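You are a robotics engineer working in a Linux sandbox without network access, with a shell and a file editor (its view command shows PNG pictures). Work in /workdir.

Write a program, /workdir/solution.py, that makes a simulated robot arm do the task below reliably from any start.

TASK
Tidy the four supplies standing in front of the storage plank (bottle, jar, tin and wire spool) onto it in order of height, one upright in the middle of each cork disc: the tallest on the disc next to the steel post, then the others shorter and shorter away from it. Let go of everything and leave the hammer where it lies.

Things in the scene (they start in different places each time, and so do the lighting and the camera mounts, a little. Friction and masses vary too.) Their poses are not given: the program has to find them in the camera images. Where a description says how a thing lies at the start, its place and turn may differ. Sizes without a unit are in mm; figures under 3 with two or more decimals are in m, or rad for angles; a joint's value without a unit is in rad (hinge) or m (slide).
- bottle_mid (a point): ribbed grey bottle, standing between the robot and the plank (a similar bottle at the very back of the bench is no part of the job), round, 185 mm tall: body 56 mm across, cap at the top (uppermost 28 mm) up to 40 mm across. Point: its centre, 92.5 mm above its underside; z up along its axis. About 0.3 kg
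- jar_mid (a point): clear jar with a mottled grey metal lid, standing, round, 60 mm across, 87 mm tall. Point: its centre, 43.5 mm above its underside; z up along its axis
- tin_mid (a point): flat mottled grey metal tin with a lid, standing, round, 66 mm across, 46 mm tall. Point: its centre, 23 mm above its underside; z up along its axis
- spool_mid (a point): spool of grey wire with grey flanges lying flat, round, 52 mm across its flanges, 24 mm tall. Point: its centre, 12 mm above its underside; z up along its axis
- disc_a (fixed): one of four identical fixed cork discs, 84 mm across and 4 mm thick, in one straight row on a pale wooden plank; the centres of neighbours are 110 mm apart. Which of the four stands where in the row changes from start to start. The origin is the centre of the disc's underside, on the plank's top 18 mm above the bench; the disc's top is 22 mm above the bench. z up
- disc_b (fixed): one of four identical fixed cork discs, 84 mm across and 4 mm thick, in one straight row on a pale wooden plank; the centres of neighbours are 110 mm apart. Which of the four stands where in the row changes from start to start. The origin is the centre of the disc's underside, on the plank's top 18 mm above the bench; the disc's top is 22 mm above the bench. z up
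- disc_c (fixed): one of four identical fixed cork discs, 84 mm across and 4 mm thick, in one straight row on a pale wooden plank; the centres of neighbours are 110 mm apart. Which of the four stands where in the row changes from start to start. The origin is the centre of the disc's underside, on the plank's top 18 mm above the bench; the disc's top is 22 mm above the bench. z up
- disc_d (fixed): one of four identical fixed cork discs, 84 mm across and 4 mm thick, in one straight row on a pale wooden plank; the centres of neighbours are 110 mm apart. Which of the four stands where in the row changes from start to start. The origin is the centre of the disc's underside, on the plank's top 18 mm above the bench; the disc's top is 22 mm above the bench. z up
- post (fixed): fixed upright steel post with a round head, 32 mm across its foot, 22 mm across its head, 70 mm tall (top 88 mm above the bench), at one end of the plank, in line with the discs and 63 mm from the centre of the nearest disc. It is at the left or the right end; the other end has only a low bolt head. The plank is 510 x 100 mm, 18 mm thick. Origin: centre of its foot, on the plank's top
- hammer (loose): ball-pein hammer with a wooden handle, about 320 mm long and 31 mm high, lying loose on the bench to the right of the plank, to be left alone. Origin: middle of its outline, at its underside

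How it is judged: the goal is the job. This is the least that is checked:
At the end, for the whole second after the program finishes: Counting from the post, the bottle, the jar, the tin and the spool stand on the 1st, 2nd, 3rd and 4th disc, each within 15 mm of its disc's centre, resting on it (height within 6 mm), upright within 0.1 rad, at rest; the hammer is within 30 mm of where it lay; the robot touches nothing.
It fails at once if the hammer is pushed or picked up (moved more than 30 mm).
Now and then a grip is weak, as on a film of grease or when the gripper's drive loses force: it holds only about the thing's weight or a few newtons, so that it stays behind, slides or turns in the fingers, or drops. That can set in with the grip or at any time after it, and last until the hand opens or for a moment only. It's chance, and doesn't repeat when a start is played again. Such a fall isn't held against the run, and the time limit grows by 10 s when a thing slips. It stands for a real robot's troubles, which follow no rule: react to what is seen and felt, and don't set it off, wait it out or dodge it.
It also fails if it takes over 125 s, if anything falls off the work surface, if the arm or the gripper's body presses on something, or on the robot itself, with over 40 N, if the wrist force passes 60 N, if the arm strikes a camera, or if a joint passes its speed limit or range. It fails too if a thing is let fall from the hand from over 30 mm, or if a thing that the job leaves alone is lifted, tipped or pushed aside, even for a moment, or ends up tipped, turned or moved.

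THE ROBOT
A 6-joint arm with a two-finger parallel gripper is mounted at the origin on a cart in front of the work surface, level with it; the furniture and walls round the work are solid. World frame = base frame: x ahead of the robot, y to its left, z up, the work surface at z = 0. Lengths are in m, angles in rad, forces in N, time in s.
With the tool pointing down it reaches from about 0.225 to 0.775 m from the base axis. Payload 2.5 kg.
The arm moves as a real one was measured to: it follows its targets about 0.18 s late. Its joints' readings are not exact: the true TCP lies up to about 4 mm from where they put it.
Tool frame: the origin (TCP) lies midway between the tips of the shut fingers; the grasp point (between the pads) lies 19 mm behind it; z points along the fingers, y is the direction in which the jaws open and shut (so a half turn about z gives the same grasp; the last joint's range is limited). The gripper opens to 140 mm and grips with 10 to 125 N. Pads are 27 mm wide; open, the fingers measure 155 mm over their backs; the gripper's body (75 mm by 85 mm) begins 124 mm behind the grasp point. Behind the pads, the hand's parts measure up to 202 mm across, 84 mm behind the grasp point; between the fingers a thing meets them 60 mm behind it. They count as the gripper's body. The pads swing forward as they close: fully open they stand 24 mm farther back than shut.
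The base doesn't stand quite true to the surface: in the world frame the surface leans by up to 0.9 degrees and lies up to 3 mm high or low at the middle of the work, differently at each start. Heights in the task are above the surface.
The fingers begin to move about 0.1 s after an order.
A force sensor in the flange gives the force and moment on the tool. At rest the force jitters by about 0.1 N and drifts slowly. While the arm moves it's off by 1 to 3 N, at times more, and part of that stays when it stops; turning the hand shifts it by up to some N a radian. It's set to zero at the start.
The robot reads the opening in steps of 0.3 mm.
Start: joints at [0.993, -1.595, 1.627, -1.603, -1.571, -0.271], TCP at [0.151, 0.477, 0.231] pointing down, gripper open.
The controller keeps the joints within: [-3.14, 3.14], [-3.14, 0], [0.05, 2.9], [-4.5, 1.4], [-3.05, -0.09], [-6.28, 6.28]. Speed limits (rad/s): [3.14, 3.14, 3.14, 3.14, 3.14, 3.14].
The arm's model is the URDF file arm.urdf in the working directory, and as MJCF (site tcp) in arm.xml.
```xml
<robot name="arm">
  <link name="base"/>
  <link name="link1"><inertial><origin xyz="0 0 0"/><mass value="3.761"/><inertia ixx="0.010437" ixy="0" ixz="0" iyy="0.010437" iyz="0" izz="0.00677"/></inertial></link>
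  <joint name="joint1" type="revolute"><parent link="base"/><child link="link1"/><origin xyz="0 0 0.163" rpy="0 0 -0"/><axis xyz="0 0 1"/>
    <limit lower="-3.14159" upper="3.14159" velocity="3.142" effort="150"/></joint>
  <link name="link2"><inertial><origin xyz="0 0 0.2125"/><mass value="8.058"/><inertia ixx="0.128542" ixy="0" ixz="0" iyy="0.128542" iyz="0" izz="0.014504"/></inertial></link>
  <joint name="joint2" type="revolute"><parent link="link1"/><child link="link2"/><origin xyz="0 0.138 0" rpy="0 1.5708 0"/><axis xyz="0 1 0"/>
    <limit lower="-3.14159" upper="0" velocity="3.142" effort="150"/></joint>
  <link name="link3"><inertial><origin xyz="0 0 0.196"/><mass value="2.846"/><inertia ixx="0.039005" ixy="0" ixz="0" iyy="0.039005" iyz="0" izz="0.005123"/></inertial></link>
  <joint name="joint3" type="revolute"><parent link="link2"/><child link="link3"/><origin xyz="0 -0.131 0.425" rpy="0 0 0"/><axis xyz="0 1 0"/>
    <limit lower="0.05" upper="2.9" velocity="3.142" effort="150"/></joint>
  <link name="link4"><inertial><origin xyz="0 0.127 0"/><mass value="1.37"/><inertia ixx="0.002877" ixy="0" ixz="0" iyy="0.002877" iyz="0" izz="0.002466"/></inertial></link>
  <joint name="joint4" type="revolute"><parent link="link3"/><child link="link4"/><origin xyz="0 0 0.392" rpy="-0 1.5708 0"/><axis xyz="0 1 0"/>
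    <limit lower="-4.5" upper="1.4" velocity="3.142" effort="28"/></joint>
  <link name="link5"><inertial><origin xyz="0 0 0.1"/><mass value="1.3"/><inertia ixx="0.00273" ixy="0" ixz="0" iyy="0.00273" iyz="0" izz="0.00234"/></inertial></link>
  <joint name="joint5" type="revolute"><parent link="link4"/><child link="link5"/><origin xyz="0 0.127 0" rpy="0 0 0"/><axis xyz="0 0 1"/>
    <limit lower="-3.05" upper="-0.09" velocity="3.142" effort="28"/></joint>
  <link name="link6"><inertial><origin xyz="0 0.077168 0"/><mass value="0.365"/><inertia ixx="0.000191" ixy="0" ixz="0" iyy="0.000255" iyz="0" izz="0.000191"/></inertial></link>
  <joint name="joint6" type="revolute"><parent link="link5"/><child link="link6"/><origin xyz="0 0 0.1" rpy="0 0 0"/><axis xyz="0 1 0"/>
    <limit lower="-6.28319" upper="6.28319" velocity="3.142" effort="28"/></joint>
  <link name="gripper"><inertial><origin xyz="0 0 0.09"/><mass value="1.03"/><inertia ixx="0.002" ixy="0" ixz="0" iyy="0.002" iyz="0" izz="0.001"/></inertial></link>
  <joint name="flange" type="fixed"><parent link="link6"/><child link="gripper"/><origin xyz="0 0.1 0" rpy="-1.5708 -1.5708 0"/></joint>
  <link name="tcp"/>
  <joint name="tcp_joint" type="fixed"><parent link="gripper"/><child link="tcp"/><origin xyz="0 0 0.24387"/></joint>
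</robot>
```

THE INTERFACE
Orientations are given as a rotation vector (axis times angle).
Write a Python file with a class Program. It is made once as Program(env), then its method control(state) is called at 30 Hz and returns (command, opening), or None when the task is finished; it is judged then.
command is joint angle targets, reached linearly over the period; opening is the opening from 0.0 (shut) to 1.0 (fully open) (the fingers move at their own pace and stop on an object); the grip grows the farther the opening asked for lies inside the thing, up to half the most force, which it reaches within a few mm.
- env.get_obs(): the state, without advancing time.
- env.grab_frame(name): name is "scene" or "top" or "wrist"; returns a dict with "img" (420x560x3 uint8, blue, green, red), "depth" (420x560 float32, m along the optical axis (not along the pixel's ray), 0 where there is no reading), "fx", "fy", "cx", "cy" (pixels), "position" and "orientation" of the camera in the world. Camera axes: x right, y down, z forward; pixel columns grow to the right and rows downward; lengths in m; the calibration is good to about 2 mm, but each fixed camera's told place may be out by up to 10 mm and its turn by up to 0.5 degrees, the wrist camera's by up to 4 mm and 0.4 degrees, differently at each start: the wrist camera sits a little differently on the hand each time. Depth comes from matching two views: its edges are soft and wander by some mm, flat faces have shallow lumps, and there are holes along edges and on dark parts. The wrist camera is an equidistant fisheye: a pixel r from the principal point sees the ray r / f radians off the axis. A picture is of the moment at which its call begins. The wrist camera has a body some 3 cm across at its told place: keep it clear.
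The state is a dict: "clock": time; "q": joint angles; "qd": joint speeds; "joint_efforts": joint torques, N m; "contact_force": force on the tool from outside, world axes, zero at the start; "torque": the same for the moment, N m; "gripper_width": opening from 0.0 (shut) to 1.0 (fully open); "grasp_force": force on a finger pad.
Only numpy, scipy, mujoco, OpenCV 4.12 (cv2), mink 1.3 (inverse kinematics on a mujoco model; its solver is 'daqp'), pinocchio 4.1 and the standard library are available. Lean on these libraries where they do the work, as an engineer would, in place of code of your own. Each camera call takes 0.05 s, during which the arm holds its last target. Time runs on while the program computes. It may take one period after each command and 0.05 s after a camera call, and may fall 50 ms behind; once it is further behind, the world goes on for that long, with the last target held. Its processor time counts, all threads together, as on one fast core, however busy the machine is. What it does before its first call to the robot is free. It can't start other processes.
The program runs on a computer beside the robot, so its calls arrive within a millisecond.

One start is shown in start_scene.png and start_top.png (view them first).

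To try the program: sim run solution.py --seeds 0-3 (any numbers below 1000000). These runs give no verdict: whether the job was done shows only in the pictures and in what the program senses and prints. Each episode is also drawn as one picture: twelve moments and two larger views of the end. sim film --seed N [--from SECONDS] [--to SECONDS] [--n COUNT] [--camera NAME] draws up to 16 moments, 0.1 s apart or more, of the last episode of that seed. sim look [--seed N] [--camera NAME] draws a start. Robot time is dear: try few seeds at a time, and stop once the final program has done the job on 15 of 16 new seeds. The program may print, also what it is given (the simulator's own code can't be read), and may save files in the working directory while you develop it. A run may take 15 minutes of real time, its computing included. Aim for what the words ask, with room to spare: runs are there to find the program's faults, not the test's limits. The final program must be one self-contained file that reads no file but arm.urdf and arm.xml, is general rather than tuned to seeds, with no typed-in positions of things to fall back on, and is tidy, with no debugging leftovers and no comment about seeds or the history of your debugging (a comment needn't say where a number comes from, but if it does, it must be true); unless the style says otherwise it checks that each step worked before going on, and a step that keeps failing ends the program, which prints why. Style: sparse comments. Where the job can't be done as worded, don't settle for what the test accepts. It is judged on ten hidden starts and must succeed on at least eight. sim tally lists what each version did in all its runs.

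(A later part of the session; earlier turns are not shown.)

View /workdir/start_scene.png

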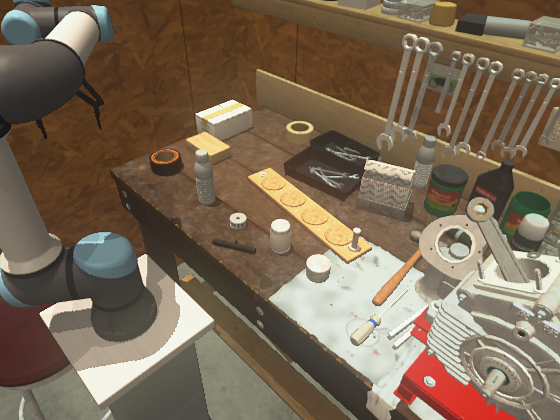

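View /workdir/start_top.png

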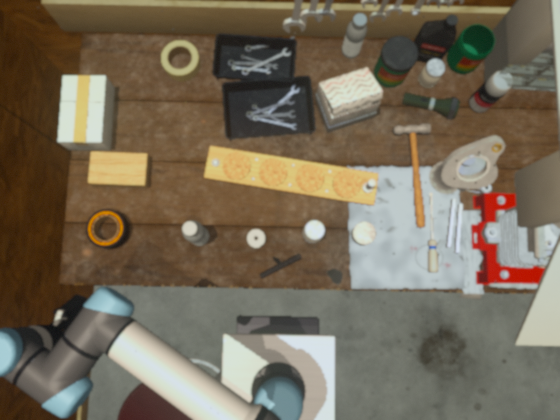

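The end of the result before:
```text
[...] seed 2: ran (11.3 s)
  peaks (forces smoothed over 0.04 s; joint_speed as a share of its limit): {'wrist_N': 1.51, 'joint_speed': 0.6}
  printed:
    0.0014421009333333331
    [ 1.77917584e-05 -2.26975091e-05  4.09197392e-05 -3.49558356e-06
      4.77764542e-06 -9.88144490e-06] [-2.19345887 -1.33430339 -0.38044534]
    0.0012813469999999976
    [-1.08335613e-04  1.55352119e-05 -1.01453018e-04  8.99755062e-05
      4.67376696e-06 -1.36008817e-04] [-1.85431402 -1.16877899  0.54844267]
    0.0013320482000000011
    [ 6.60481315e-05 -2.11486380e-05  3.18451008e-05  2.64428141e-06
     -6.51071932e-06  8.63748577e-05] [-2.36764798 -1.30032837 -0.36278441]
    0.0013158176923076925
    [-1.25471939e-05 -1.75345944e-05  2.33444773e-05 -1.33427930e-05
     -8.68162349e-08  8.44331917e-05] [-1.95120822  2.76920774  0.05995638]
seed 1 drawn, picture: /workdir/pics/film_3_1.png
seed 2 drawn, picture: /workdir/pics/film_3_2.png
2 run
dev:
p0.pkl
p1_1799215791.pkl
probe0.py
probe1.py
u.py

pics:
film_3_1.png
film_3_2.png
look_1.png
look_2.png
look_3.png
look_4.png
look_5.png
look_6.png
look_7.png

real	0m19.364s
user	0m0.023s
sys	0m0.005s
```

```bash
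cd /workdir/dev; python3 -c "
from u import *
import glob
d=pickle.load(open(glob.glob('p1_*')[0],'rb'))
im=[np.hstack([f['img'],col(cloud(f,True)[...,2],-.01,.1)]) for s,f in d['w']]
cv2.imwrite('/tmp/a.png',np.vstack(im))
for s,w in d['w']:
  p,R=fk(s['q']);print(R.T@(w['position']-p),Rot.from_matrix(R.T@Rot.from_rotvec(w['orientation']).as_matrix()).as_rotvec())
d=pickle.load(open('p0.pkl','rb'))
o=np.zeros((700,1000,3),np.uint8)
for n,c in (('scene',(0,255,0)),('top',(0,0,255))):
  P=cloud(d[n]).reshape(-1,3);P=P[(P[:,0]>.2)&(P[:,0]<.75)&(P[:,2]>-.05)&(abs(P[:,1])<.99)]
  o[(660-P[:,2]*500).astype(int),(500-P[:,1]*500).astype(int)]=c
cv2.imwrite('/tmp/b.png',o)
"
```

View /tmp/a.png

View /tmp/b.png

```text
[ 0.068   0.0113 -0.2241] [-0.1641 -0.1649  1.5634]
[ 0.068   0.0113 -0.2241] [-0.1641 -0.1649  1.5634]
[ 0.068   0.0113 -0.2241] [-0.1641 -0.1649  1.5634]
[ 0.068   0.0113 -0.2241] [-0.1641 -0.1649  1.5634]
```

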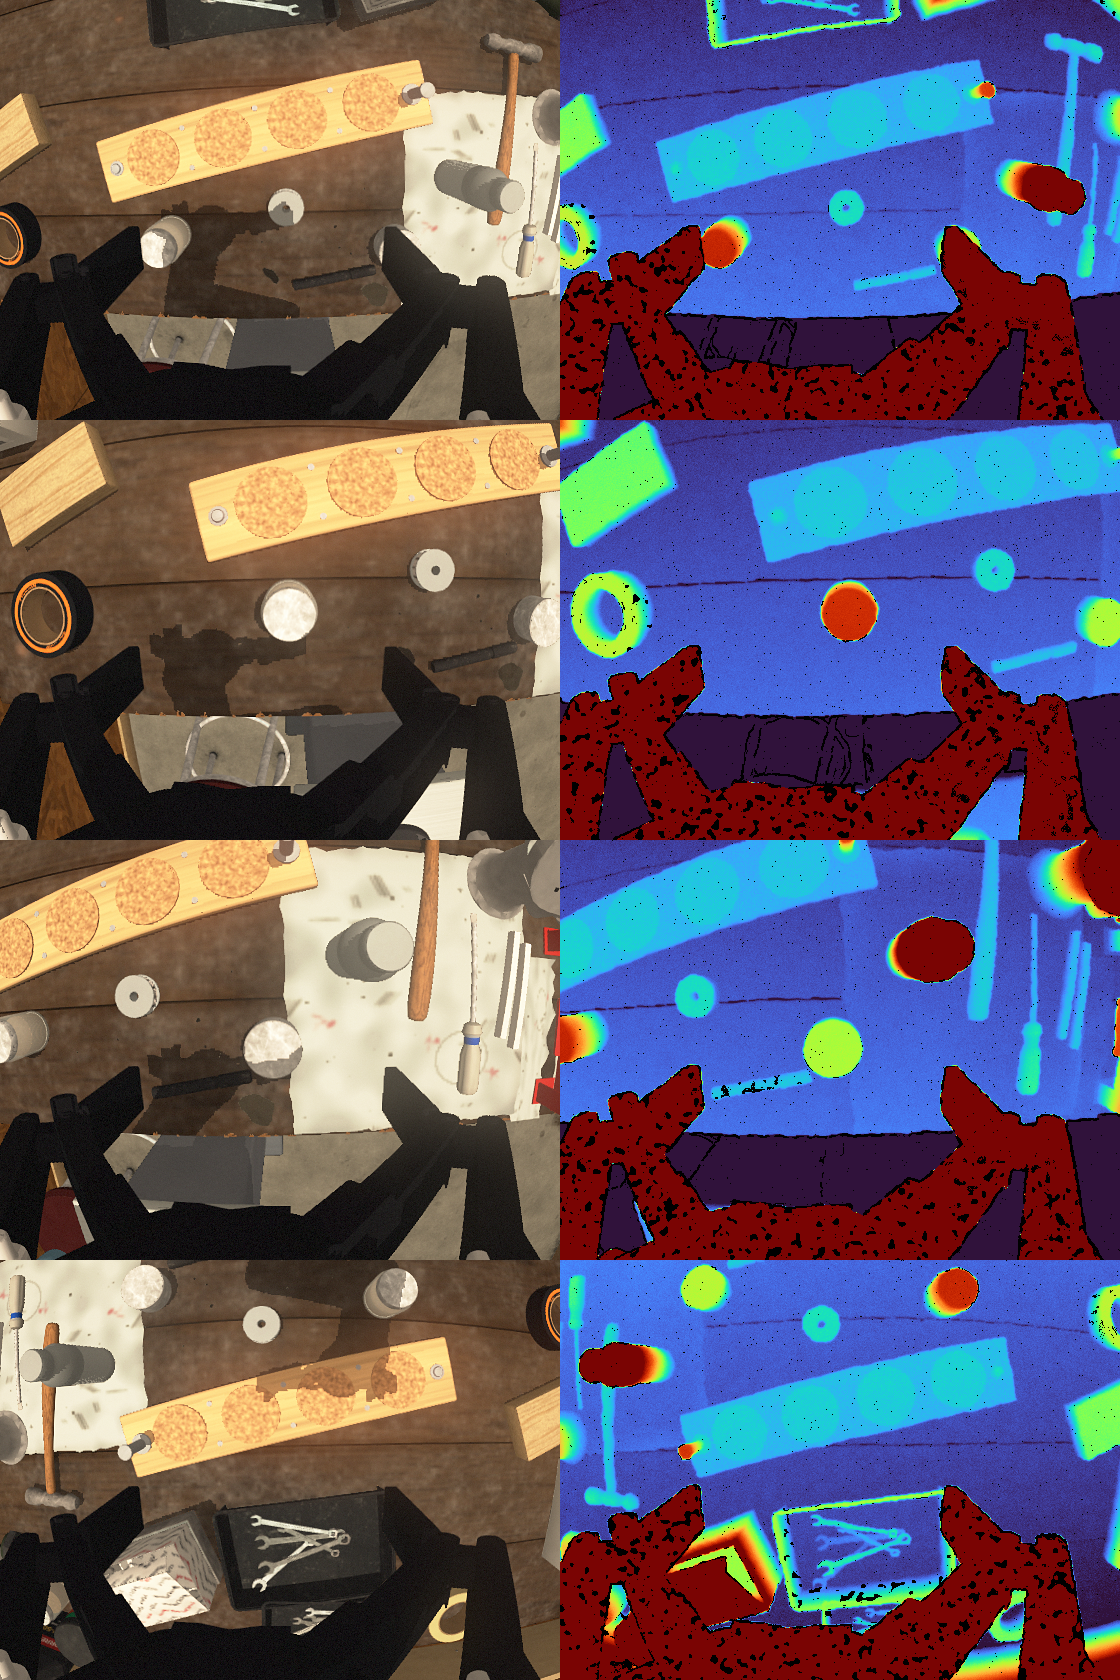

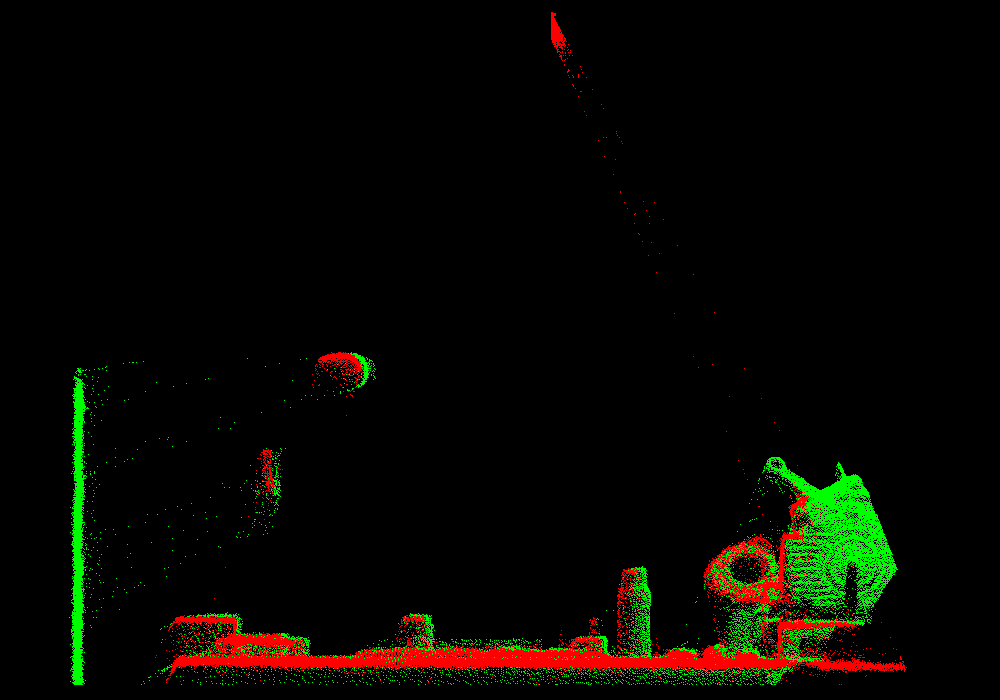

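```bash
cd /workdir/dev; python3 -c "
from u import *
import glob
d=pickle.load(open(glob.glob('p1_*')[0],'rb'))
o=np.zeros((800,1500,3),np.uint8)
for i,c in ((0,(0,255,0)),(2,(0,0,255)),(3,(255,255,0))):
  P=cloud(d['w'][i][1],True).reshape(-1,3);P=P[(np.hypot(P[:,0]-.54,P[:,1]+.27)<.08)&(P[:,2]>.0)&(P[:,2]<.2)]
  t=np.percentile(P[:,2],98);cc=P[P[:,2]>t-.003].mean(0);print(cc)
  r=np.hypot(*(P[:,:2]-cc[:2]).T);o[(799-P[:,2]*3900).astype(int),(r*3900).astype(int)]=c
s,w=d['w'][0];p,R=fk(s['q']);P=(cloud(w,True).reshape(-1,3)-p)@R;P=P[(P[:,2]<0.01)&(abs(P[:,1])<.12)]
o[(700+P[:,2]*3000).astype(int),(850+P[:,1]*3000).astype(int)]=255
o[(700+P[:,2]*3000).astype(int),(1300+P[:,0]*3000).astype(int).clip(0,1499)]=255
for z in range(0,200,20): cv2.line(o,(480,700-z*3),(1500,700-z*3),(80,80,80))
cv2.line(o,(850,0),(850,800),(80,80,80));cv2.line(o,(1300,0),(1300,800),(80,80,80))
cv2.imwrite('/tmp/b.png',o)
for f,fi in [(w,True) for s,w in d['w']]+[(d['top'][0],False),(d['scene'],False)]:
  P=cloud(f,fi).reshape(-1,3);P=P[(abs(P[:,2])<.02)&(P[:,0]>.33)&(P[:,0]<.8)&(abs(P[:,1])<.45)];A=np.c_[P[:,0]-.55,P[:,1],np.ones(len(P))];k=np.ones(len(P),bool)
  for t in (.012,.008,.005,.004,.003,.003):
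    c=np.linalg.lstsq(A[k],P[k,2],rcond=None)[0];k=abs(A@c-P[:,2])<t
  print(c,(A@c-P[:,2])[k].std(),k.mean())
"
```

View /tmp/b.png

```text
[ 0.5134 -0.2681  0.1844]
[ 0.5103 -0.2664  0.1835]
[ 0.52   -0.2763  0.1865]
[-0.0233 -0.0003 -0.0006] 0.0011692722666315973 0.7752508248602787
[-0.0227 -0.0023 -0.0017] 0.0009521858672942369 0.7186141580806866
[-0.0215  0.0007 -0.0007] 0.0011067172166630984 0.7443266580385105
[-0.0182 -0.0051  0.0006] 0.0011679151224778324 0.8062085915793973
[-0.0158  0.0033 -0.0059] 0.0016690403542647487 0.4615860120098905
[-0.0109  0.0029 -0.0008] 0.0015359701109661631 0.6525561706284598
```

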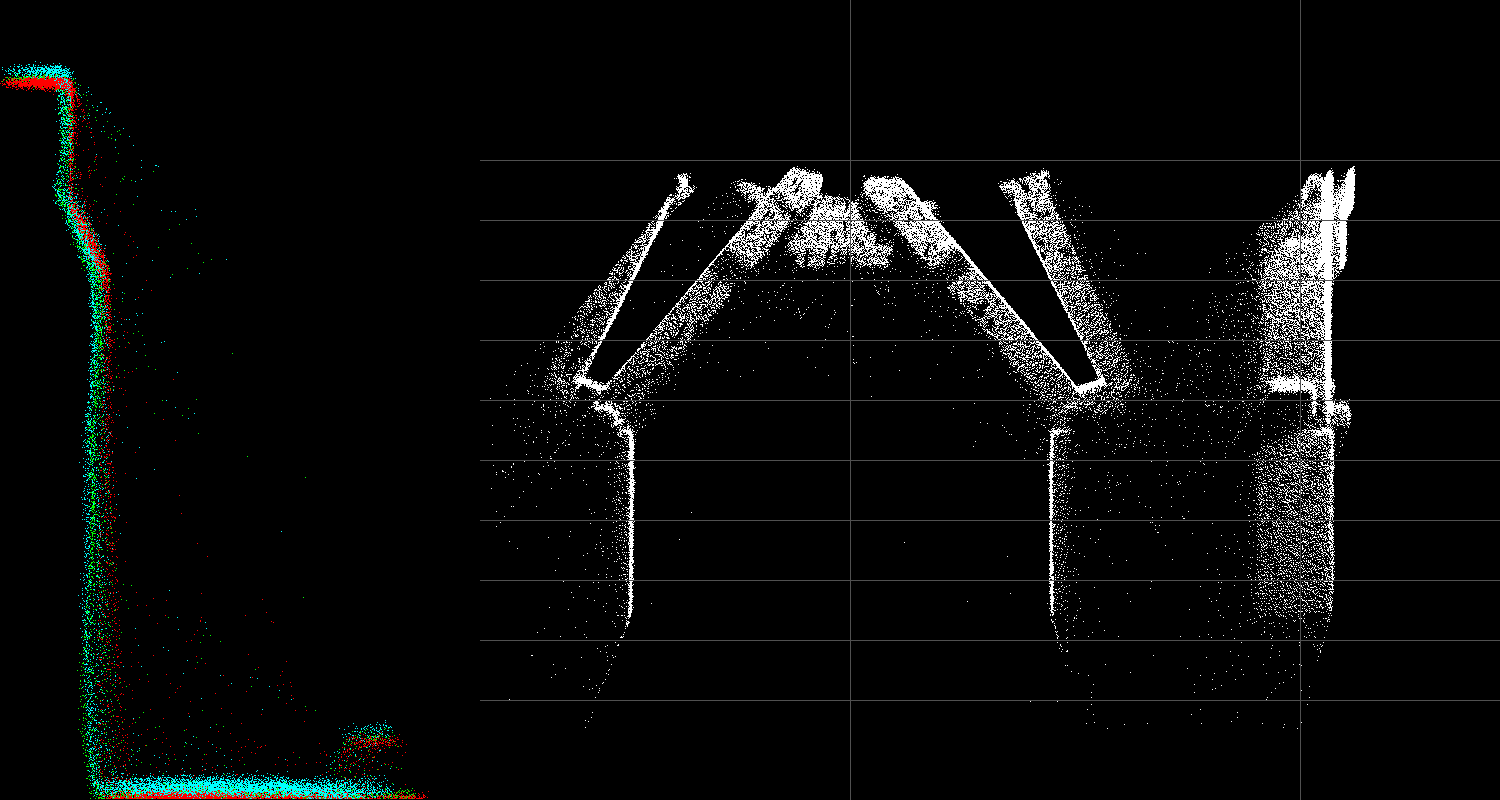

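```bash
cd /workdir; cat > solution.py <<'E'
"""Stands the bottle, jar, tin and spool on the plank's discs, tallest next to the post.

The top camera gives a rough layout; the wrist camera, calibrated on the plank, gives
the places used for gripping and checks each step. A hand pose is (x, y, z, yaw, pitch),
the pitch being about the jaw axis. Steps are generators that yield one command a period.
"""
from collections import deque
from dataclasses import dataclass

import cv2
import mink
import mujoco
import numpy as np
from scipy.optimize import least_squares
from scipy.spatial.transform import Rotation

cv2.setNumThreads(1)

DT = 1 / 30
UP = np.array([0.0, 0.0, 1.0])
STROKE = 0.140
JOINT_SPEED = 2.4

PLANK_HALF = np.array([0.255, 0.050])
PLANK_TOP, DISC_TOP, DISC_RADIUS = 0.018, 0.022, 0.042
DISC_ALONG = np.array([0.165, 0.055, -0.055, -0.165])
POST_ALONG, POST_RADIUS, POST_TOP = 0.228, 0.016, 0.088

CELL = 0.002
MAP_ORIGIN, MAP_SHAPE = np.array([0.24, -0.60]), (330, 600)
GRID = MAP_ORIGIN + CELL * np.moveaxis(np.indices(MAP_SHAPE), 0, -1)

SURVEY_HEIGHT, TRAVEL_HEIGHT = 0.32, 0.245
CARRY_GAP = 0.016
MARGINS = (0.004, 0.010, 0.018, 0.028)
JAW_PLAY = 0.026
SQUEEZE = 0.008
PLACE_TOLERANCE, TILT_TOLERANCE = 0.007, 0.06
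TRIES = 5


class Failure(Exception):
    pass


@dataclass(eq=False)
class Supply:
    name: str
    radius: float
    height: float
    top_radius: float
    grip_depth: float
    cap_height: float = 0.0
    centre: np.ndarray = None  # z is the height above the bench
    axis: np.ndarray = None
    disc: np.ndarray = None

    def distance(self, points, centre, axis):
        """Signed distance of the points from the surface, for the given pose."""
        along = (points - centre) @ axis
        out = np.linalg.norm(points - centre - along[:, None] * axis, axis=1)
        top = self.height / 2
        radius = np.interp(top - along, [self.cap_height, 1.8 * self.cap_height + 1e-6],
                           [self.top_radius, self.radius])
        d = np.stack([out - radius, np.abs(along) - top])
        return np.linalg.norm(np.maximum(d, 0), axis=0) + np.minimum(d.max(0), 0)

    def footprint(self, margin=0.0):
        mask = np.zeros(MAP_SHAPE, np.uint8)
        ends = [cell_of(self.centre + s * self.axis * self.height / 2) for s in (-1, 1)]
        a, b = ((int(j), int(i)) for i, j in ends)
        cv2.line(mask, a, b, 1, round(2 * (self.radius + margin) / CELL))
        return mask > 0

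    def tilt(self):
        return np.arccos(np.clip(self.axis[2], -1, 1))

    def peak(self):
        return self.centre[2] + abs(self.axis[2]) * self.height / 2 + np.sin(self.tilt()) * self.radius

    def miss(self):
        return np.linalg.norm(self.centre[:2] - self.disc)

    def is_placed(self):
        return (self.miss() < PLACE_TOLERANCE and self.tilt() < TILT_TOLERANCE
                and abs(self.centre[2] - self.height / 2 - DISC_TOP) < 0.005)


# ---------------------------------------------------------------- geometry

def cell_of(points):
    return tuple(np.clip(np.rint((points[..., k] - MAP_ORIGIN[k]) / CELL), 0, MAP_SHAPE[k] - 1).astype(int)
                 for k in (0, 1))


def grow(heights, margin):
    size = 2 * round(margin / CELL) + 1
    return cv2.dilate(heights, cv2.getStructuringElement(cv2.MORPH_ELLIPSE, (size, size)))


def heading(angle):
    return np.array([np.cos(angle), np.sin(angle)])


def wrap(angle, period=2 * np.pi):
    return (angle + period / 2) % period - period / 2


def hand_rotation(yaw, pitch=0.0):
    return Rotation.from_euler("xyz", [np.pi, pitch, yaw]).as_matrix()


def plane_z(plane, points):
    return plane[0] * points[..., 0] + plane[1] * points[..., 1] + plane[2]


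def fit_plane(points, bands):
    plane = np.array([0.0, 0.0, np.median(points[:, 2])])
    for band in bands:
        near = points[np.abs(points[:, 2] - plane_z(plane, points)) < band]
        plane = np.linalg.lstsq(np.c_[near[:, :2], np.ones(len(near))], near[:, 2], rcond=None)[0]
    return plane


def hand_outline(width):
    """Tool-frame points on the hand's leading faces: pads, knuckles, body, camera, wrist."""
    half = width / 2
    layers = [(0.0, 0.0135, half, half + 0.008), (-0.035, 0.0135, half, half + 0.014),
              (-0.062, 0.02, half, half + 0.031), (-0.14, 0.04, 0.0, max(0.066, half + 0.02))]
    points = [(x, side * y, z) for z, depth, inner, outer in layers for x in (-depth, 0, depth)
              for y in np.linspace(inner, outer, 3) for side in (-1, 1)]
    points += [(x, y, -0.205) for x in (0.05, 0.088) for y in (-0.01, 0.03)]
    points += [(*(r * heading(a)), -0.29) for r in (0.08, 0.15) for a in np.arange(8) * np.pi / 4]
    return np.array(points)


def base_outline(supply, base, axis):
    """Tool-frame points on the underside of a held supply."""
    side = np.array([0.0, 1.0, 0.0])
    ring = heading(np.arange(12) * np.pi / 6).T @ np.array([side, np.cross(side, axis)])
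    return base + supply.radius * np.vstack([ring, ring[::2] / 2])


def lowest_height(heights, places, offsets):
    """Lowest TCP height at each place at which points at those offsets clear the map."""
    return (heights[cell_of(places[..., None, :2] + offsets[..., :2])] - offsets[..., 2]).max(-1)


# -------------------------------------------------------------- perception

def camera_points(frame, fisheye):
    """Camera-frame points, without those smeared across depth edges."""
    depth = cv2.medianBlur(frame["depth"], 3)
    v, u = np.indices(depth.shape, dtype=np.float32)
    x, y = (u - frame["cx"]) / frame["fx"], (v - frame["cy"]) / frame["fy"]
    if fisheye:
        angle = np.hypot(x, y) + 1e-6
        x, y = np.array([x, y]) * (np.tan(angle) / angle)
    jump = cv2.morphologyEx(depth, cv2.MORPH_GRADIENT, np.ones((3, 3), np.uint8))
    good = (depth > 0) & (jump < 8 * depth / frame["fx"])
    return np.c_[x[good], y[good], np.ones(good.sum())] * depth[good, None]


def unknown_as(heights, value):
    return np.where(np.isnan(heights), value, heights).astype(np.float32)


class View:
    """World points as heights above the bench: a cloud and a map (NaN where unseen)."""

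    def __init__(self, points):
        x, y, z = points.T
        points = points[(x > GRID[0, 0, 0]) & (x < GRID[-1, -1, 0]) & (np.abs(y) < GRID[-1, -1, 1])
                        & (z > -0.04) & (z < TRAVEL_HEIGHT - 0.02)]
        low = points[::11][points[::11, 2] < 0.04]
        if len(low) < 200:
            raise Failure("the bench is not in view")
        self.bench = fit_plane(low, (0.02, 0.012, 0.008, 0.005, 0.004, 0.003))
        points[:, 2] -= plane_z(self.bench, points)
        self.points = points
        heights = np.full(MAP_SHAPE, -1, np.float32)
        np.maximum.at(heights.ravel(), np.ravel_multi_index(cell_of(points), MAP_SHAPE),
                      points[:, 2].astype(np.float32))
        closed = cv2.morphologyEx(heights, cv2.MORPH_CLOSE, np.ones((3, 3), np.uint8))
        self.heights = cv2.medianBlur(np.where(heights > -1, heights, closed), 3)
        self.heights[self.heights == -1] = np.nan


@dataclass
class Plank:
    centre: np.ndarray
    angle: float  # towards the post

    def local(self, places):
        return (places - self.centre) @ np.array([heading(self.angle), heading(self.angle + np.pi / 2)]).T

    def at(self, along):
        return self.centre + along * heading(self.angle)

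    def across(self):
        """Heading square to the row, away from the robot."""
        return wrap(self.angle + np.pi / 2, np.pi)

    def relief(self, places, blur=0.001):
        local = self.local(places)
        edge = (np.abs(local) - PLANK_HALF).max(-1)
        rim = np.hypot(np.abs(local[..., :1] - DISC_ALONG).min(-1), local[..., 1]) - DISC_RADIUS
        return (PLANK_TOP * (1 - np.tanh(edge / blur)) + (DISC_TOP - PLANK_TOP) * (1 - np.tanh(rim / blur))) / 2


def match_plank(view):
    """Rough pose of the plank, by matching its outline at every turn."""
    level = (np.abs(view.heights - PLANK_TOP - 0.002) < 0.009).astype(np.float32)[::4, ::4]
    reach = 36
    level = np.pad(level, reach)
    places = 4 * CELL * (np.moveaxis(np.indices((2 * reach + 1,) * 2), 0, -1) - reach)
    matches = []
    for angle in np.radians(np.arange(0, 180, 3)):
        edge = (np.abs(Plank(np.zeros(2), angle).local(places)) - PLANK_HALF).max(-1)
        template = np.select([edge < 0, edge < 0.025], [1, -1]) / (edge < 0).sum()
        _, score, _, (j, i) = cv2.minMaxLoc(cv2.matchTemplate(level, np.float32(template), cv2.TM_CCORR))
        matches.append((score, Plank(GRID[4 * i, 4 * j], angle)))
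    score, plank = max(matches, key=lambda m: m[0])
    if score < 0.5:
        raise Failure("the plank was not found")
    return plank


def fit_plank(view, guess):
    near = ((np.abs(guess.local(GRID)) - PLANK_HALF).max(-1) < 0.03) & (view.heights < 0.03)
    places, heights = GRID[near][::3], view.heights[near][::3]
    x = np.r_[guess.centre, guess.angle, 0.0]
    for blur in (0.008, 0.002):
        x = least_squares(lambda p: 1000 * (Plank(p[:2], p[2]).relief(places, blur) + p[3] - heights),
                          x, loss="soft_l1", f_scale=2, max_nfev=12).x
    return Plank(x[:2], x[2])


def face_post(view, plank):
    ends = [unknown_as(view.heights, 0)[np.linalg.norm(GRID - plank.at(s * POST_ALONG), axis=-1) < POST_RADIUS].max()
            for s in (1, -1)]
    if abs(ends[0] - ends[1]) < 0.03:
        raise Failure("the post was not found")
    return plank if ends[0] > ends[1] else Plank(plank.centre, plank.angle + np.pi)


def find_standing(view, supply, plank):
    """Centres of round level tops of the supply's size and height, the best match first."""
    found = []
    for floor in (0.0, DISC_TOP):
        level = np.uint8(np.abs(view.heights - floor - supply.height) < 0.008)
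        level = cv2.morphologyEx(level, cv2.MORPH_OPEN, np.ones((3, 3), np.uint8))
        for contour in cv2.findContours(level, cv2.RETR_EXTERNAL, cv2.CHAIN_APPROX_NONE)[0]:
            m = cv2.moments(cv2.convexHull(contour))
            radius = CELL * (np.sqrt(m["m00"] / np.pi) + 0.3)
            bulge = CELL * (cv2.minEnclosingCircle(contour)[1] + 0.3) - radius
            if abs(radius - supply.top_radius) > 0.008 or bulge > 0.006:
                continue
            place = MAP_ORIGIN + CELL * np.array([m["m01"], m["m10"]]) / m["m00"]
            j, i, w, h = cv2.boundingRect(contour)
            box = np.s_[i:i + h, j:j + w]
            top = np.median(view.heights[box][level[box] > 0])
            if level[box].sum() > 0.6 * m["m00"] and abs(plank.relief(place) - floor) < 0.01:
                error = abs(radius - supply.top_radius) + bulge + abs(top - floor - supply.height)
                found.append((error, np.r_[place, top - supply.height / 2]))
    return [centre for _, centre in sorted(found, key=lambda f: f[0])]


def find_fallen(view, supply, known):
    """Centre and axis of the supply, fitted to what stands out above the known heights."""
    floor = grow(known, 0.006) + 0.008
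    fresh = cv2.morphologyEx(np.uint8(view.heights > floor), cv2.MORPH_OPEN, np.ones((5, 5), np.uint8))
    count, labels, stats, middles = cv2.connectedComponentsWithStats(grow(fresh, 0.006))
    blobs = [k for k in range(1, count) if stats[k, cv2.CC_STAT_AREA] * CELL ** 2 > 2 * supply.radius ** 2]
    blobs.sort(key=lambda k: np.linalg.norm(MAP_ORIGIN + CELL * middles[k, ::-1] - supply.centre[:2]))
    cells = cell_of(view.points)
    for blob in blobs[:2]:
        points = view.points[(labels[cells] == blob) & (view.points[:, 2] > floor[cells])]
        points = points[::len(points) // 500 + 1]
        middle, top = points[:, :2].mean(0), np.percentile(points[:, 2], 80)
        long_way = np.linalg.svd(points[:, :2] - middle, full_matrices=False)[2]
        starts = [np.r_[middle, top - supply.height / 2, UP]]
        starts += [np.r_[middle, top - supply.radius, s * way, 0] for way in long_way for s in (-1, 1)]

        def misfit(p):
            size = np.linalg.norm(p[3:])
            return np.r_[1000 * supply.distance(points, p[:3], p[3:] / size), size - 1]

        best = min((least_squares(misfit, start, loss="soft_l1", x_scale=[0.03] * 3 + [1] * 3, max_nfev=25)
                    for start in starts), key=lambda fit: fit.cost)
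        if np.percentile(np.abs(best.fun), 80) < 3.5:
            centre, axis = best.x[:3], best.x[3:] / np.linalg.norm(best.x[3:])
            return centre, -axis if axis[2] < -0.5 else axis
    return None


def find_in_hand(points, supply):
    """Tool-frame centre of the underside and axis of a supply held by its top, or None."""
    r = supply.top_radius
    x, y, z = points.T
    points = points[(np.abs(x) < r + 0.03) & (np.abs(y) < 0.45 * r) & (z > -supply.grip_depth - 0.015) & (z < 0.005)]
    core = points[np.abs(points[:, 0]) < 0.7 * r]
    if len(core) < 100:
        return None
    plane = fit_plane(core, (0.006, 0.003, 0.002, 0.0015))
    face = points[np.abs(points[:, 2] - plane_z(plane, points)) < 0.0015]
    if len(face) < 100:
        return None
    middle = np.array([np.percentile(face[:, 0], [2, 98]).mean(), 0.0])
    axis = np.array([plane[0], 0.0, -1.0]) / np.hypot(plane[0], 1)
    return np.r_[middle, plane_z(plane, middle)], axis


# --------------------------------------------------------------------- arm

class Arm:
    def __init__(self, state):
        self.model = mujoco.MjModel.from_xml_path("arm.xml")
        self.config = mink.Configuration(self.model)
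        self.task = mink.FrameTask("tcp", "site", position_cost=1.0, orientation_cost=0.5)
        self.limits = [mink.ConfigurationLimit(self.model, min_distance_from_limits=0.05)]
        self.forces = deque(maxlen=8)
        self.sense(state)
        self.q = np.array(state["q"])
        self.opening = STROKE
        position, rotation = self.tool()
        self.pose = np.r_[position, np.arctan2(rotation[1, 0], rotation[0, 0]), 0.0]

    def sense(self, state):
        self.state = state
        self.forces.append(np.array(state["contact_force"]))

    def width(self):
        return self.state["gripper_width"] * STROKE

    def tool(self):
        self.config.update(np.array(self.state["q"]))
        frame = self.config.get_transform_frame_to_world("tcp", "site")
        return frame.translation().copy(), frame.rotation().as_matrix()

    def solve(self, pose, q, steps):
        self.config.update(q)
        self.task.set_target(mink.SE3.from_rotation_and_translation(
            mink.SO3.from_matrix(hand_rotation(*pose[3:])), pose[:3]))
        for _ in range(steps):
            step = mink.solve_ik(self.config, [self.task], 1.0, "daqp", damping=1e-5, limits=self.limits)
            self.config.integrate_inplace(step, min(1.0, 0.5 / (np.abs(step).max() + 1e-9)))
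            if np.linalg.norm(self.task.compute_error(self.config)) < 5e-5:
                return self.config.q.copy()
        return None

    def can_reach(self, pose):
        q = self.solve(pose, self.q, 25)
        return q is not None and q[2] > 0.35 and abs(np.sin(q[4])) > 0.4

    def command(self):
        return self.q.copy(), float(np.clip(self.opening / STROKE, 0, 1))

    def step_to(self, pose):
        goal = self.solve(pose, self.q, 10)
        if goal is None:
            raise Failure(f"the arm cannot reach {np.round(pose, 3)}")
        self.pose = pose
        periods = int(np.abs(goal - self.q).max() / (JOINT_SPEED * DT)) + 1
        for q in np.linspace(self.q, goal, periods + 1)[1:]:
            self.q = q
            yield self.command()

    def wait(self, seconds):
        for _ in range(round(seconds / DT)):
            yield self.command()

    def halt(self):
        """The arm trails its target, so bring the target back to where the arm is."""
        position, rotation = self.tool()
        _, pitch, yaw = Rotation.from_matrix(rotation).as_euler("xyz")
        yield from self.step_to(np.r_[position, self.pose[3] + wrap(yaw - self.pose[3]), pitch])
        yield from self.wait(0.3)

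    def bumped(self):
        return np.linalg.norm(self.forces[-1] - self.forces[0]) > 12

    def move(self, *poses, speed=0.45, stop=None, settle=0.3):
        """Smooth move through the poses at that peak speed; False if stop() cut it short."""
        path = np.array([self.pose, *poses])
        legs = np.diff(path, axis=0)
        times = np.maximum(np.linalg.norm(legs[:, :3], axis=1) / speed, np.abs(legs[:, 3:] / [2.0, 0.9]).max(1))
        marks = np.r_[0, np.cumsum(times + 1e-6)]
        count = int(max(np.pi / 2 * marks[-1], 1.2 * np.sqrt(marks[-1])) / DT) + 1
        shares = (1 - np.cos(np.pi * np.arange(1, count + 1) / count)) / 2
        for share in np.r_[shares, np.ones(round(settle / DT))]:
            yield from self.step_to(np.array([np.interp(share * marks[-1], marks, part) for part in path.T]))
            if stop and stop():
                yield from self.halt()
                return False
        return True

    def touch_down(self, z):
        """Lowers slowly until something pushes back, at most to z."""
        rest = np.mean(list(self.forces)[-3:], axis=0)[2]
        while self.pose[2] > z and self.forces[-1][2] - rest < 3.5:
            yield from self.step_to(self.pose - [0, 0, 0.012 * DT, 0, 0])
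        yield from self.halt()

    def jaws(self, opening):
        self.opening = opening
        yield from self.wait(0.2)
        for _ in range(20):
            before = self.width()
            yield from self.wait(0.1)
            if abs(self.width() - before) < 0.0005:
                return


# -------------------------------------------------------------------- task

@dataclass
class Grip:
    pose: np.ndarray
    width: float
    base: np.ndarray  # centre of the supply's underside, tool frame
    axis: np.ndarray  # the supply's axis, tool frame
    by_top: bool

    def upright_pitch(self):
        return np.arctan2(-self.axis[0], -self.axis[2])


class Program:
    def __init__(self, env):
        self.env = env
        self.supplies = [Supply("bottle", 0.028, 0.185, 0.019, 0.028, cap_height=0.028),
                         Supply("jar", 0.030, 0.087, 0.030, 0.045),
                         Supply("tin", 0.033, 0.046, 0.033, 0.036),
                         Supply("spool", 0.026, 0.024, 0.026, 0.019)]
        self.arm = Arm(env.get_obs())
        self.mount_turn, self.mount_shift = np.eye(3), np.zeros(3)
        self.camera_offset = None
        self.plank = self.bench = self.rough_map = self.fixtures = None
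        self.fine_map = np.full(MAP_SHAPE, np.nan, np.float32)
        self.steps = self.run()

    def control(self, state):
        self.arm.sense(state)
        return next(self.steps, None)

    def say(self, text):
        print(f"{self.arm.state['clock']:5.1f} s  {text}")

    def run(self):
        try:
            yield from self.survey()
            for _ in range(3):
                for supply in self.supplies:
                    if not supply.is_placed():
                        yield from self.tidy(supply)
                if (yield from self.inspect()):
                    self.say("done: " + ", ".join(f"{s.name} {1000 * s.miss():.1f} mm off" for s in self.supplies))
                    return
            raise Failure("the supplies do not stay on their discs")
        except Failure as reason:
            self.say(f"giving up: {reason}")

    # Looking

    def wrist_shot(self):
        """Points about the wrist camera along the tool's axes, and the tool's pose."""
        frame = self.env.grab_frame("wrist")
        position, rotation = self.arm.tool()
        self.camera_offset = rotation.T @ (frame["position"] - position)
        mount = rotation.T @ Rotation.from_rotvec(frame["orientation"]).as_matrix()
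        return camera_points(frame, fisheye=True) @ mount.T, position, rotation

    def in_tool(self, points):
        return points @ self.mount_turn.T + (self.camera_offset + self.mount_shift)

    def wrist_view(self, shot):
        points, position, rotation = shot
        points = self.in_tool(points)
        return View(points[points[:, 2] > 0.01] @ rotation.T + position)

    def top_view(self):
        frames = [self.env.grab_frame("top") for _ in range(3)]
        frame = dict(frames[0], depth=np.median([f["depth"] for f in frames], axis=0))
        return View(Rotation.from_rotvec(frame["orientation"]).apply(camera_points(frame, fisheye=False))
                    + frame["position"])

    def calibrate(self, shots, guess):
        """In two shots half a turn apart the camera mount's error shows with opposite signs."""
        rotation = shots[0][2]
        first, second = (np.r_[-self.wrist_view(shot).bench[:2], 1] for shot in shots)
        self.mount_turn = Rotation.from_rotvec(rotation.T @ np.cross(first, second) / 2).as_matrix()
        first, second = (fit_plank(self.wrist_view(shot), guess) for shot in shots)
        self.mount_shift = rotation.T @ np.r_[second.centre - first.centre, 0] / 2
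        if np.linalg.norm(self.mount_shift) > 0.012 or abs(first.angle - second.angle) > 0.03:
            raise Failure("the wrist camera's two views of the plank disagree")
        return Plank((first.centre + second.centre) / 2, (first.angle + second.angle) / 2)

    def survey(self):
        top = self.top_view()
        rough = fit_plank(top, match_plank(top))
        shots = []
        for yaw in (rough.across() + np.pi, rough.across()):
            yield from self.arm.move(np.r_[rough.centre, SURVEY_HEIGHT, yaw, 0], settle=0.5)
            shots.append(self.wrist_shot())
        plank = self.calibrate(shots, rough)
        views = [self.wrist_view(shot) for shot in reversed(shots)]
        self.plank, self.bench = face_post(views[0], plank), views[0].bench
        post = np.linalg.norm(GRID - self.plank.at(POST_ALONG), axis=-1) < POST_RADIUS
        self.fixtures = np.float32(np.where(post, POST_TOP, plank.relief(GRID)))

        turn = Rotation.from_rotvec((plank.angle - rough.angle) * UP)
        top = View(turn.apply(top.points - np.r_[rough.centre, 0]) + np.r_[plank.centre, 0])
        self.rough_map = unknown_as(top.heights, 0)
        for supply, along in zip(self.supplies, DISC_ALONG):
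            in_front = (centre for view in (*views, top) for centre in find_standing(view, supply, plank)
                        if (centre[:2] - plank.centre) @ heading(plank.across()) < 0.1
                        and np.linalg.norm(centre[:2]) < 0.8)
            supply.centre, supply.axis, supply.disc = next(in_front, None), UP, self.plank.at(along)
            if supply.centre is None:
                raise Failure(f"the {supply.name} was not found")
            self.rough_map[supply.footprint(0.02)] = 0
        for view in views:
            self.remember(view)

    def remember(self, view):
        heights = view.heights.copy()
        for supply in self.supplies:
            heights[supply.footprint(0.006)] = np.nan
        self.fine_map = np.fmin(self.fine_map, heights)

    def obstacles(self, leaving_out):
        heights = np.maximum(unknown_as(self.fine_map, self.rough_map), self.fixtures)
        for supply in self.supplies:
            if supply is not leaving_out:
                heights[supply.footprint()] = supply.peak()
        return heights

    def look(self, place, yaw, height=TRAVEL_HEIGHT):
        """Takes a view with the wrist camera straight above the place."""
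        hand = place - (hand_rotation(yaw) @ self.camera_offset)[:2]
        hand *= np.clip(np.linalg.norm(hand), 0.28, 0.72) / np.linalg.norm(hand)
        yield from self.arm.move(np.r_[hand, height, yaw, 0], settle=0.4)
        view = self.wrist_view(self.wrist_shot())
        self.bench = view.bench
        return view

    def spot(self, view, supply):
        """Updates the supply's pose if the view shows it."""
        standing = [c for c in find_standing(view, supply, self.plank)
                    if np.linalg.norm(c[:2] - supply.centre[:2]) < 0.1]
        pose = (standing[0], UP) if standing else find_fallen(view, supply, self.obstacles(supply))
        if pose:
            supply.centre, supply.axis = pose
        return pose is not None

    def locate(self, supply, yaw):
        search = [supply.centre[:2], *(self.plank.at(s * 0.2) - 0.1 * heading(self.plank.across()) for s in (1, -1))]
        place, height = supply.centre[:2], TRAVEL_HEIGHT
        for _ in range(8):
            view = yield from self.look(place, yaw, height)
            if self.spot(view, supply):
                # A fallen supply may still be rolling, so it must be seen twice in one place.
                if np.linalg.norm(supply.centre[:2] - place) < (0.03 if supply.tilt() < TILT_TOLERANCE else 0.004):
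                    self.remember(view)
                    return
                place, height = supply.centre[:2], TRAVEL_HEIGHT
            elif search:
                place, height, yaw = search.pop(0), SURVEY_HEIGHT, self.plank.across()
            else:
                break
        raise Failure(f"the {supply.name} was not found at rest")

    def inspect(self):
        view = yield from self.look(self.plank.at(DISC_ALONG[1]), self.plank.across(), SURVEY_HEIGHT)
        for supply in self.supplies:
            if not (self.spot(view, supply) and supply.is_placed()):
                yield from self.locate(supply, self.plank.across())
        return all(supply.is_placed() for supply in self.supplies)

    # Planning

    def roomiest(self, poses, width, supply):
        """Index of the reachable pose that best trades room round the open hand against turning."""
        heights = self.obstacles(supply)
        heights[heights < 0.005] = -0.01
        maps = [grow(heights, margin) for margin in MARGINS]
        outline = np.vstack([hand_outline(width), hand_outline(width + JAW_PLAY)])
        scores = {}
        for k, pose in enumerate(poses):
            offsets = outline @ hand_rotation(*pose[3:]).T
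            room = sum(lowest_height(m, pose, offsets) < pose[2] - plane_z(self.bench, pose) for m in maps)
            if room:
                scores[k] = room - 0.3 * abs(pose[3] - self.arm.pose[3]) - 0.35 * abs(pose[3] - self.plank.across())
        for k in sorted(scores, key=scores.get, reverse=True):
            if self.arm.can_reach(poses[k]) and self.arm.can_reach(np.r_[poses[k][:2], TRAVEL_HEIGHT, poses[k][3:]]):
                return k
        return None

    def plan_grip(self, supply):
        centre = supply.centre + plane_z(self.bench, supply.centre) * UP
        tilt, lean = supply.tilt(), np.arctan2(supply.axis[1], supply.axis[0])
        by_top = tilt < 0.7
        if tilt < TILT_TOLERANCE:
            turns = [(yaw, 0.0) for yaw in self.plank.across() + np.radians(np.arange(-120, 121, 10))]
        else:
            pitch = tilt if by_top else tilt / 2
            turns = [(lean, pitch), (wrap(lean + np.pi), -pitch)]
        grips = []
        for turn in turns:
            rotation = hand_rotation(*turn)
            if by_top:
                tcp = centre + supply.axis * (supply.height / 2 - supply.grip_depth)
            else:
                tcp = centre + supply.axis * max(0.012, 0.15 * supply.height) + 0.012 * rotation[:, 2]
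            base = centre - supply.axis * supply.height / 2
            grips.append(Grip(np.r_[tcp, turn], 2 * (supply.top_radius if by_top else supply.radius),
                              rotation.T @ (base - tcp), rotation.T @ supply.axis, by_top))
        best = self.roomiest([grip.pose for grip in grips], grips[0].width, supply)
        return None if best is None else grips[best]

    def standing_pose(self, supply, grip, yaw):
        """Hand pose at which the held supply stands upright on its disc."""
        seat = np.r_[supply.disc, plane_z(self.bench, supply.disc) + DISC_TOP]
        pitch = grip.upright_pitch()
        return np.r_[seat - hand_rotation(yaw, pitch) @ grip.base, yaw, pitch]

    def plan_carry(self, supply, grip, start, goal):
        """A level path that bends round tall things, so that a dropped supply has little way to fall."""
        heights = grow(self.obstacles(supply), MARGINS[1])
        outline = np.vstack([hand_outline(grip.width), base_outline(supply, grip.base, grip.axis)])
        share = np.linspace(0, 1, 50)[:, None]
        line = start + share * (goal - start)
        offsets = np.array([outline @ hand_rotation(yaw, goal[4]).T for yaw in line[:, 3]])
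        pulls = [np.zeros(2), *(r * heading(a) for r in (0.12, 0.25) for a in np.arange(6) * np.pi / 3)]
        paths = np.array([line[:, :2] + 3 * share * (1 - share) * ((1 - share) * a + share * b)
                          for a in pulls for b in pulls])
        levels = lowest_height(heights, paths, offsets).max(1)
        lengths = np.linalg.norm(np.diff(paths, axis=1), axis=2).sum(1)
        off_bench = (grow(unknown_as(self.fine_map, -1), 0.04) < -0.5)[cell_of(paths - [0.08, 0])].mean(1)
        reach = np.linalg.norm(paths, axis=2)
        best = np.argmin(8 * levels + lengths + 3 * off_bench + ((reach > 0.75) | (reach < 0.3)).any(1))
        line[:, :2], line[:, 4] = paths[best], goal[4]
        line[:, 2] = plane_z(self.bench, line) + levels[best] + CARRY_GAP
        return line

    # Handling

    def tidy(self, supply):
        grip = self.plan_grip(supply)
        yield from self.locate(supply, grip.pose[3] if grip else self.arm.pose[3])
        for _ in range(TRIES):
            trouble = yield from self.transfer(supply)
            yield from self.withdraw()
            yield from self.locate(supply, self.arm.pose[3])
            if supply.is_placed():
                self.say(f"{supply.name} placed")
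                return
            self.say(f"{supply.name}: {trouble or 'it does not stand in the middle of its disc'}")
        raise Failure(f"the {supply.name} could not be placed in {TRIES} tries")

    def withdraw(self):
        arm = self.arm
        if not (yield from arm.move(np.r_[arm.pose[:2], TRAVEL_HEIGHT, arm.pose[3:]], stop=arm.bumped, settle=0)):
            raise Failure("the hand caught on something while rising")

    def check_hold(self, supply, grip):
        """Whether the supply is in the hand; updates the grip if it has slid or turned."""
        if self.arm.width() < grip.width - SQUEEZE / 2:
            return False
        if grip.by_top:
            seen = find_in_hand(self.in_tool(self.wrist_shot()[0]), supply)
            if seen is None:
                return False
            top, axis = seen
            grip.axis = axis if abs(axis[0]) > 0.04 else -UP
            grip.base = top - supply.height * grip.axis
        return True

    def transfer(self, supply):
        """One try at moving the supply to its disc. Ends with the jaws open; returns what went wrong."""
        arm = self.arm
        grip = self.plan_grip(supply)
        if grip is None:
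            raise Failure(f"there is no room to grip the {supply.name}")
        goals = [self.standing_pose(supply, grip, yaw)
                 for yaw in self.plank.across() + np.radians(np.arange(-180, 181, 10))]
        best = self.roomiest(goals, grip.width, supply)
        if best is None:
            raise Failure(f"there is no room to set the {supply.name} down")
        path = self.plan_carry(supply, grip, grip.pose, goals[best])

        arm.opening = wide = grip.width + JAW_PLAY
        yield from arm.move(np.r_[grip.pose[:2], TRAVEL_HEIGHT, grip.pose[3:]], settle=0)
        above = np.r_[grip.pose[:2], plane_z(self.bench, grip.pose) + supply.peak() + 0.01, grip.pose[3:]]
        if not ((yield from arm.move(above, stop=arm.bumped, settle=0))
                and (yield from arm.move(grip.pose, speed=0.07, stop=arm.bumped, settle=0.15))):
            return "the fingers met something on the way down"
        yield from arm.jaws(grip.width - SQUEEZE)
        if abs(arm.width() - grip.width) > 0.75 * SQUEEZE:
            trouble = "the fingers did not close on it properly"
        else:
            grip.width = arm.width()
            arm.opening = grip.width - SQUEEZE
            trouble = yield from self.carry(supply, grip, path)
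            middle = grip.base + grip.axis * supply.height / 2
            supply.centre = arm.pose[:3] + hand_rotation(*arm.pose[3:]) @ middle
        yield from arm.jaws(wide)
        return trouble

    def carry(self, supply, grip, path):
        arm = self.arm

        def upset():
            return arm.width() < grip.width - SQUEEZE / 2 or arm.bumped()

        yield from arm.move(np.r_[path[0, :3], grip.pose[3:]], path[0], speed=0.12, stop=upset)
        if not self.check_hold(supply, grip):
            return "it slipped out on lifting"
        yield from arm.move(*path, speed=0.18, stop=upset)
        if not self.check_hold(supply, grip):
            return "it slipped out on the way"
        goal = self.standing_pose(supply, grip, path[-1, 3])
        yield from arm.move(goal + [0, 0, 0.007, 0, 0], speed=0.08, stop=upset)
        yield from arm.touch_down(goal[2] - 0.008)
        return None
E
cat > dev/mk.py <<'E'
# builds dev/t.py = solution + logging (+ optional extra file)
import sys
s=open('/workdir/solution.py').read()+'''
import pickle,time
np.set_printoptions(precision=4,suppress=True,linewidth=160)
_P=Program
class _Env:
    def __init__(s,e): s.e=e;s.fr=[];s.p=None
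    def get_obs(s): return s.e.get_obs()
    def grab_frame(s,n):
        f=s.e.grab_frame(n);s.fr.append((n,s.p.arm.state,f));return f
class Program(_P):
    def __init__(s,env):
        e=_Env(env);super().__init__(e);e.p=s;s.log=[];s.ev=[]
    def control(s,st):
        try: r=super().control(st)
        except Exception:
            import traceback;print(traceback.format_exc());r=None
        g=s.steps;nm=[]
        while g is not None and hasattr(g,'gi_code'): nm.append(g.gi_code.co_name);g=g.gi_yieldfrom
        s.log.append((st,s.arm.pose.copy(),s.arm.opening,'/'.join(nm[1:])))
        if r is None:
            k='%05d'%(abs(s.env.fr[0][2]['position'][0])*1e8%1e5);print('log',k,'shift',s.mount_shift,Rotation.from_matrix(s.mount_turn).as_rotvec())
            pickle.dump((s.log,s.env.fr),open('dev/log_%s.pkl'%k,'wb'))
        return r
    def check_hold(s,su,g):
        r=super().check_hold(su,g);s.say(f"  hold {su.name} {r} top {1000*(g.base+su.height*g.axis).round(4)} ax {g.axis[0]:.3f} w {s.arm.width():.4f} F {s.arm.state['grasp_force']:.0f} z {s.arm.pose[2]:.3f}");return r
    def spot(s,v,su):
        r=super().spot(v,su)
        if not(r and su.is_placed()): s.say(f"  spot {su.name} {r} {su.centre} {su.axis}")
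        return r
'''
for f in sys.argv[1:]: s+=open(f).read()
open('/workdir/dev/t.py','w').write(s)
E
python3 dev/mk.py; cat > dev/off.py <<'E'
import sys,glob,time;sys.path[:0]=['/workdir','/workdir/dev']
from u import *
from solution import *
d=pickle.load(open(glob.glob('dev/p1_*')[0],'rb'))
class E:
    i=0;w=[3,0]
    def get_obs(s): return d['w'][0][0]
    def grab_frame(s,n):
        if n=='top': s.i+=1;return d['top'][s.i%3]
        st,f=d['w'][s.w.pop(0)];p.arm.sense(st);return f
p=Program(E());t=time.time()
top=p.top_view();r=fit_plank(top,match_plank(top));print(r,time.time()-t)
for s in p.supplies: print(s.name,find_standing(top,s,r))
for _ in p.survey():pass
print(time.time()-t,p.plank,p.mount_shift)
im=col(p.obstacles(None),-.01,.1)
for s in p.supplies:
    t=time.time();g=p.plan_grip(s);path=p.plan_carry(s,g,g.pose,p.standing_pose(s,g,p.plank.across()));print(s.centre,g.pose,path[0],time.time()-t);im[cell_of(path)]=255
cv2.imwrite('/tmp/a.png',cv2.resize(np.vstack([im,col(top.heights,-.01,.1)])[::-1,::-1],None,fx=2,fy=2,interpolation=0))
E
python3 dev/off.py
```

View /tmp/a.png

```text
Plank(centre=array([0.5804, 0.0343]), angle=np.float64(1.78930077008273)) 0.18516850471496582
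bottle [array([ 0.5051, -0.2601,  0.0911])]
jar [array([0.4221, 0.1734, 0.0426])]
tin [array([ 0.4001, -0.1696,  0.0223])]
spool [array([ 0.4652, -0.0007,  0.0094])]
0.6759967803955078 Plank(centre=array([0.5817, 0.0202]), angle=np.float64(4.953810143805275)) [ 0.0022  0.0039 -0.    ]
[ 0.5165 -0.2728  0.0918] [ 0.5165 -0.2728  0.157   0.2414  0.    ] [ 0.5165 -0.2728  0.1957  0.2414 -0.    ] 0.052532196044921875
[0.4249 0.1558 0.0435] [0.4249 0.1558 0.0435 0.2414 0.    ] [ 0.4249  0.1558  0.0818  0.2414 -0.    ] 0.059441328048706055
[ 0.4073 -0.1844  0.0216] [ 0.4073 -0.1844  0.0113 -0.2822  0.    ] [ 0.4073 -0.1844  0.0522 -0.2822 -0.    ] 0.049323320388793945
[ 0.4678 -0.0177  0.0115] [ 0.4678 -0.0177  0.0056  0.2414  0.    ] [ 0.4678 -0.0177  0.0445  0.2414 -0.    ] 0.04870128631591797
```

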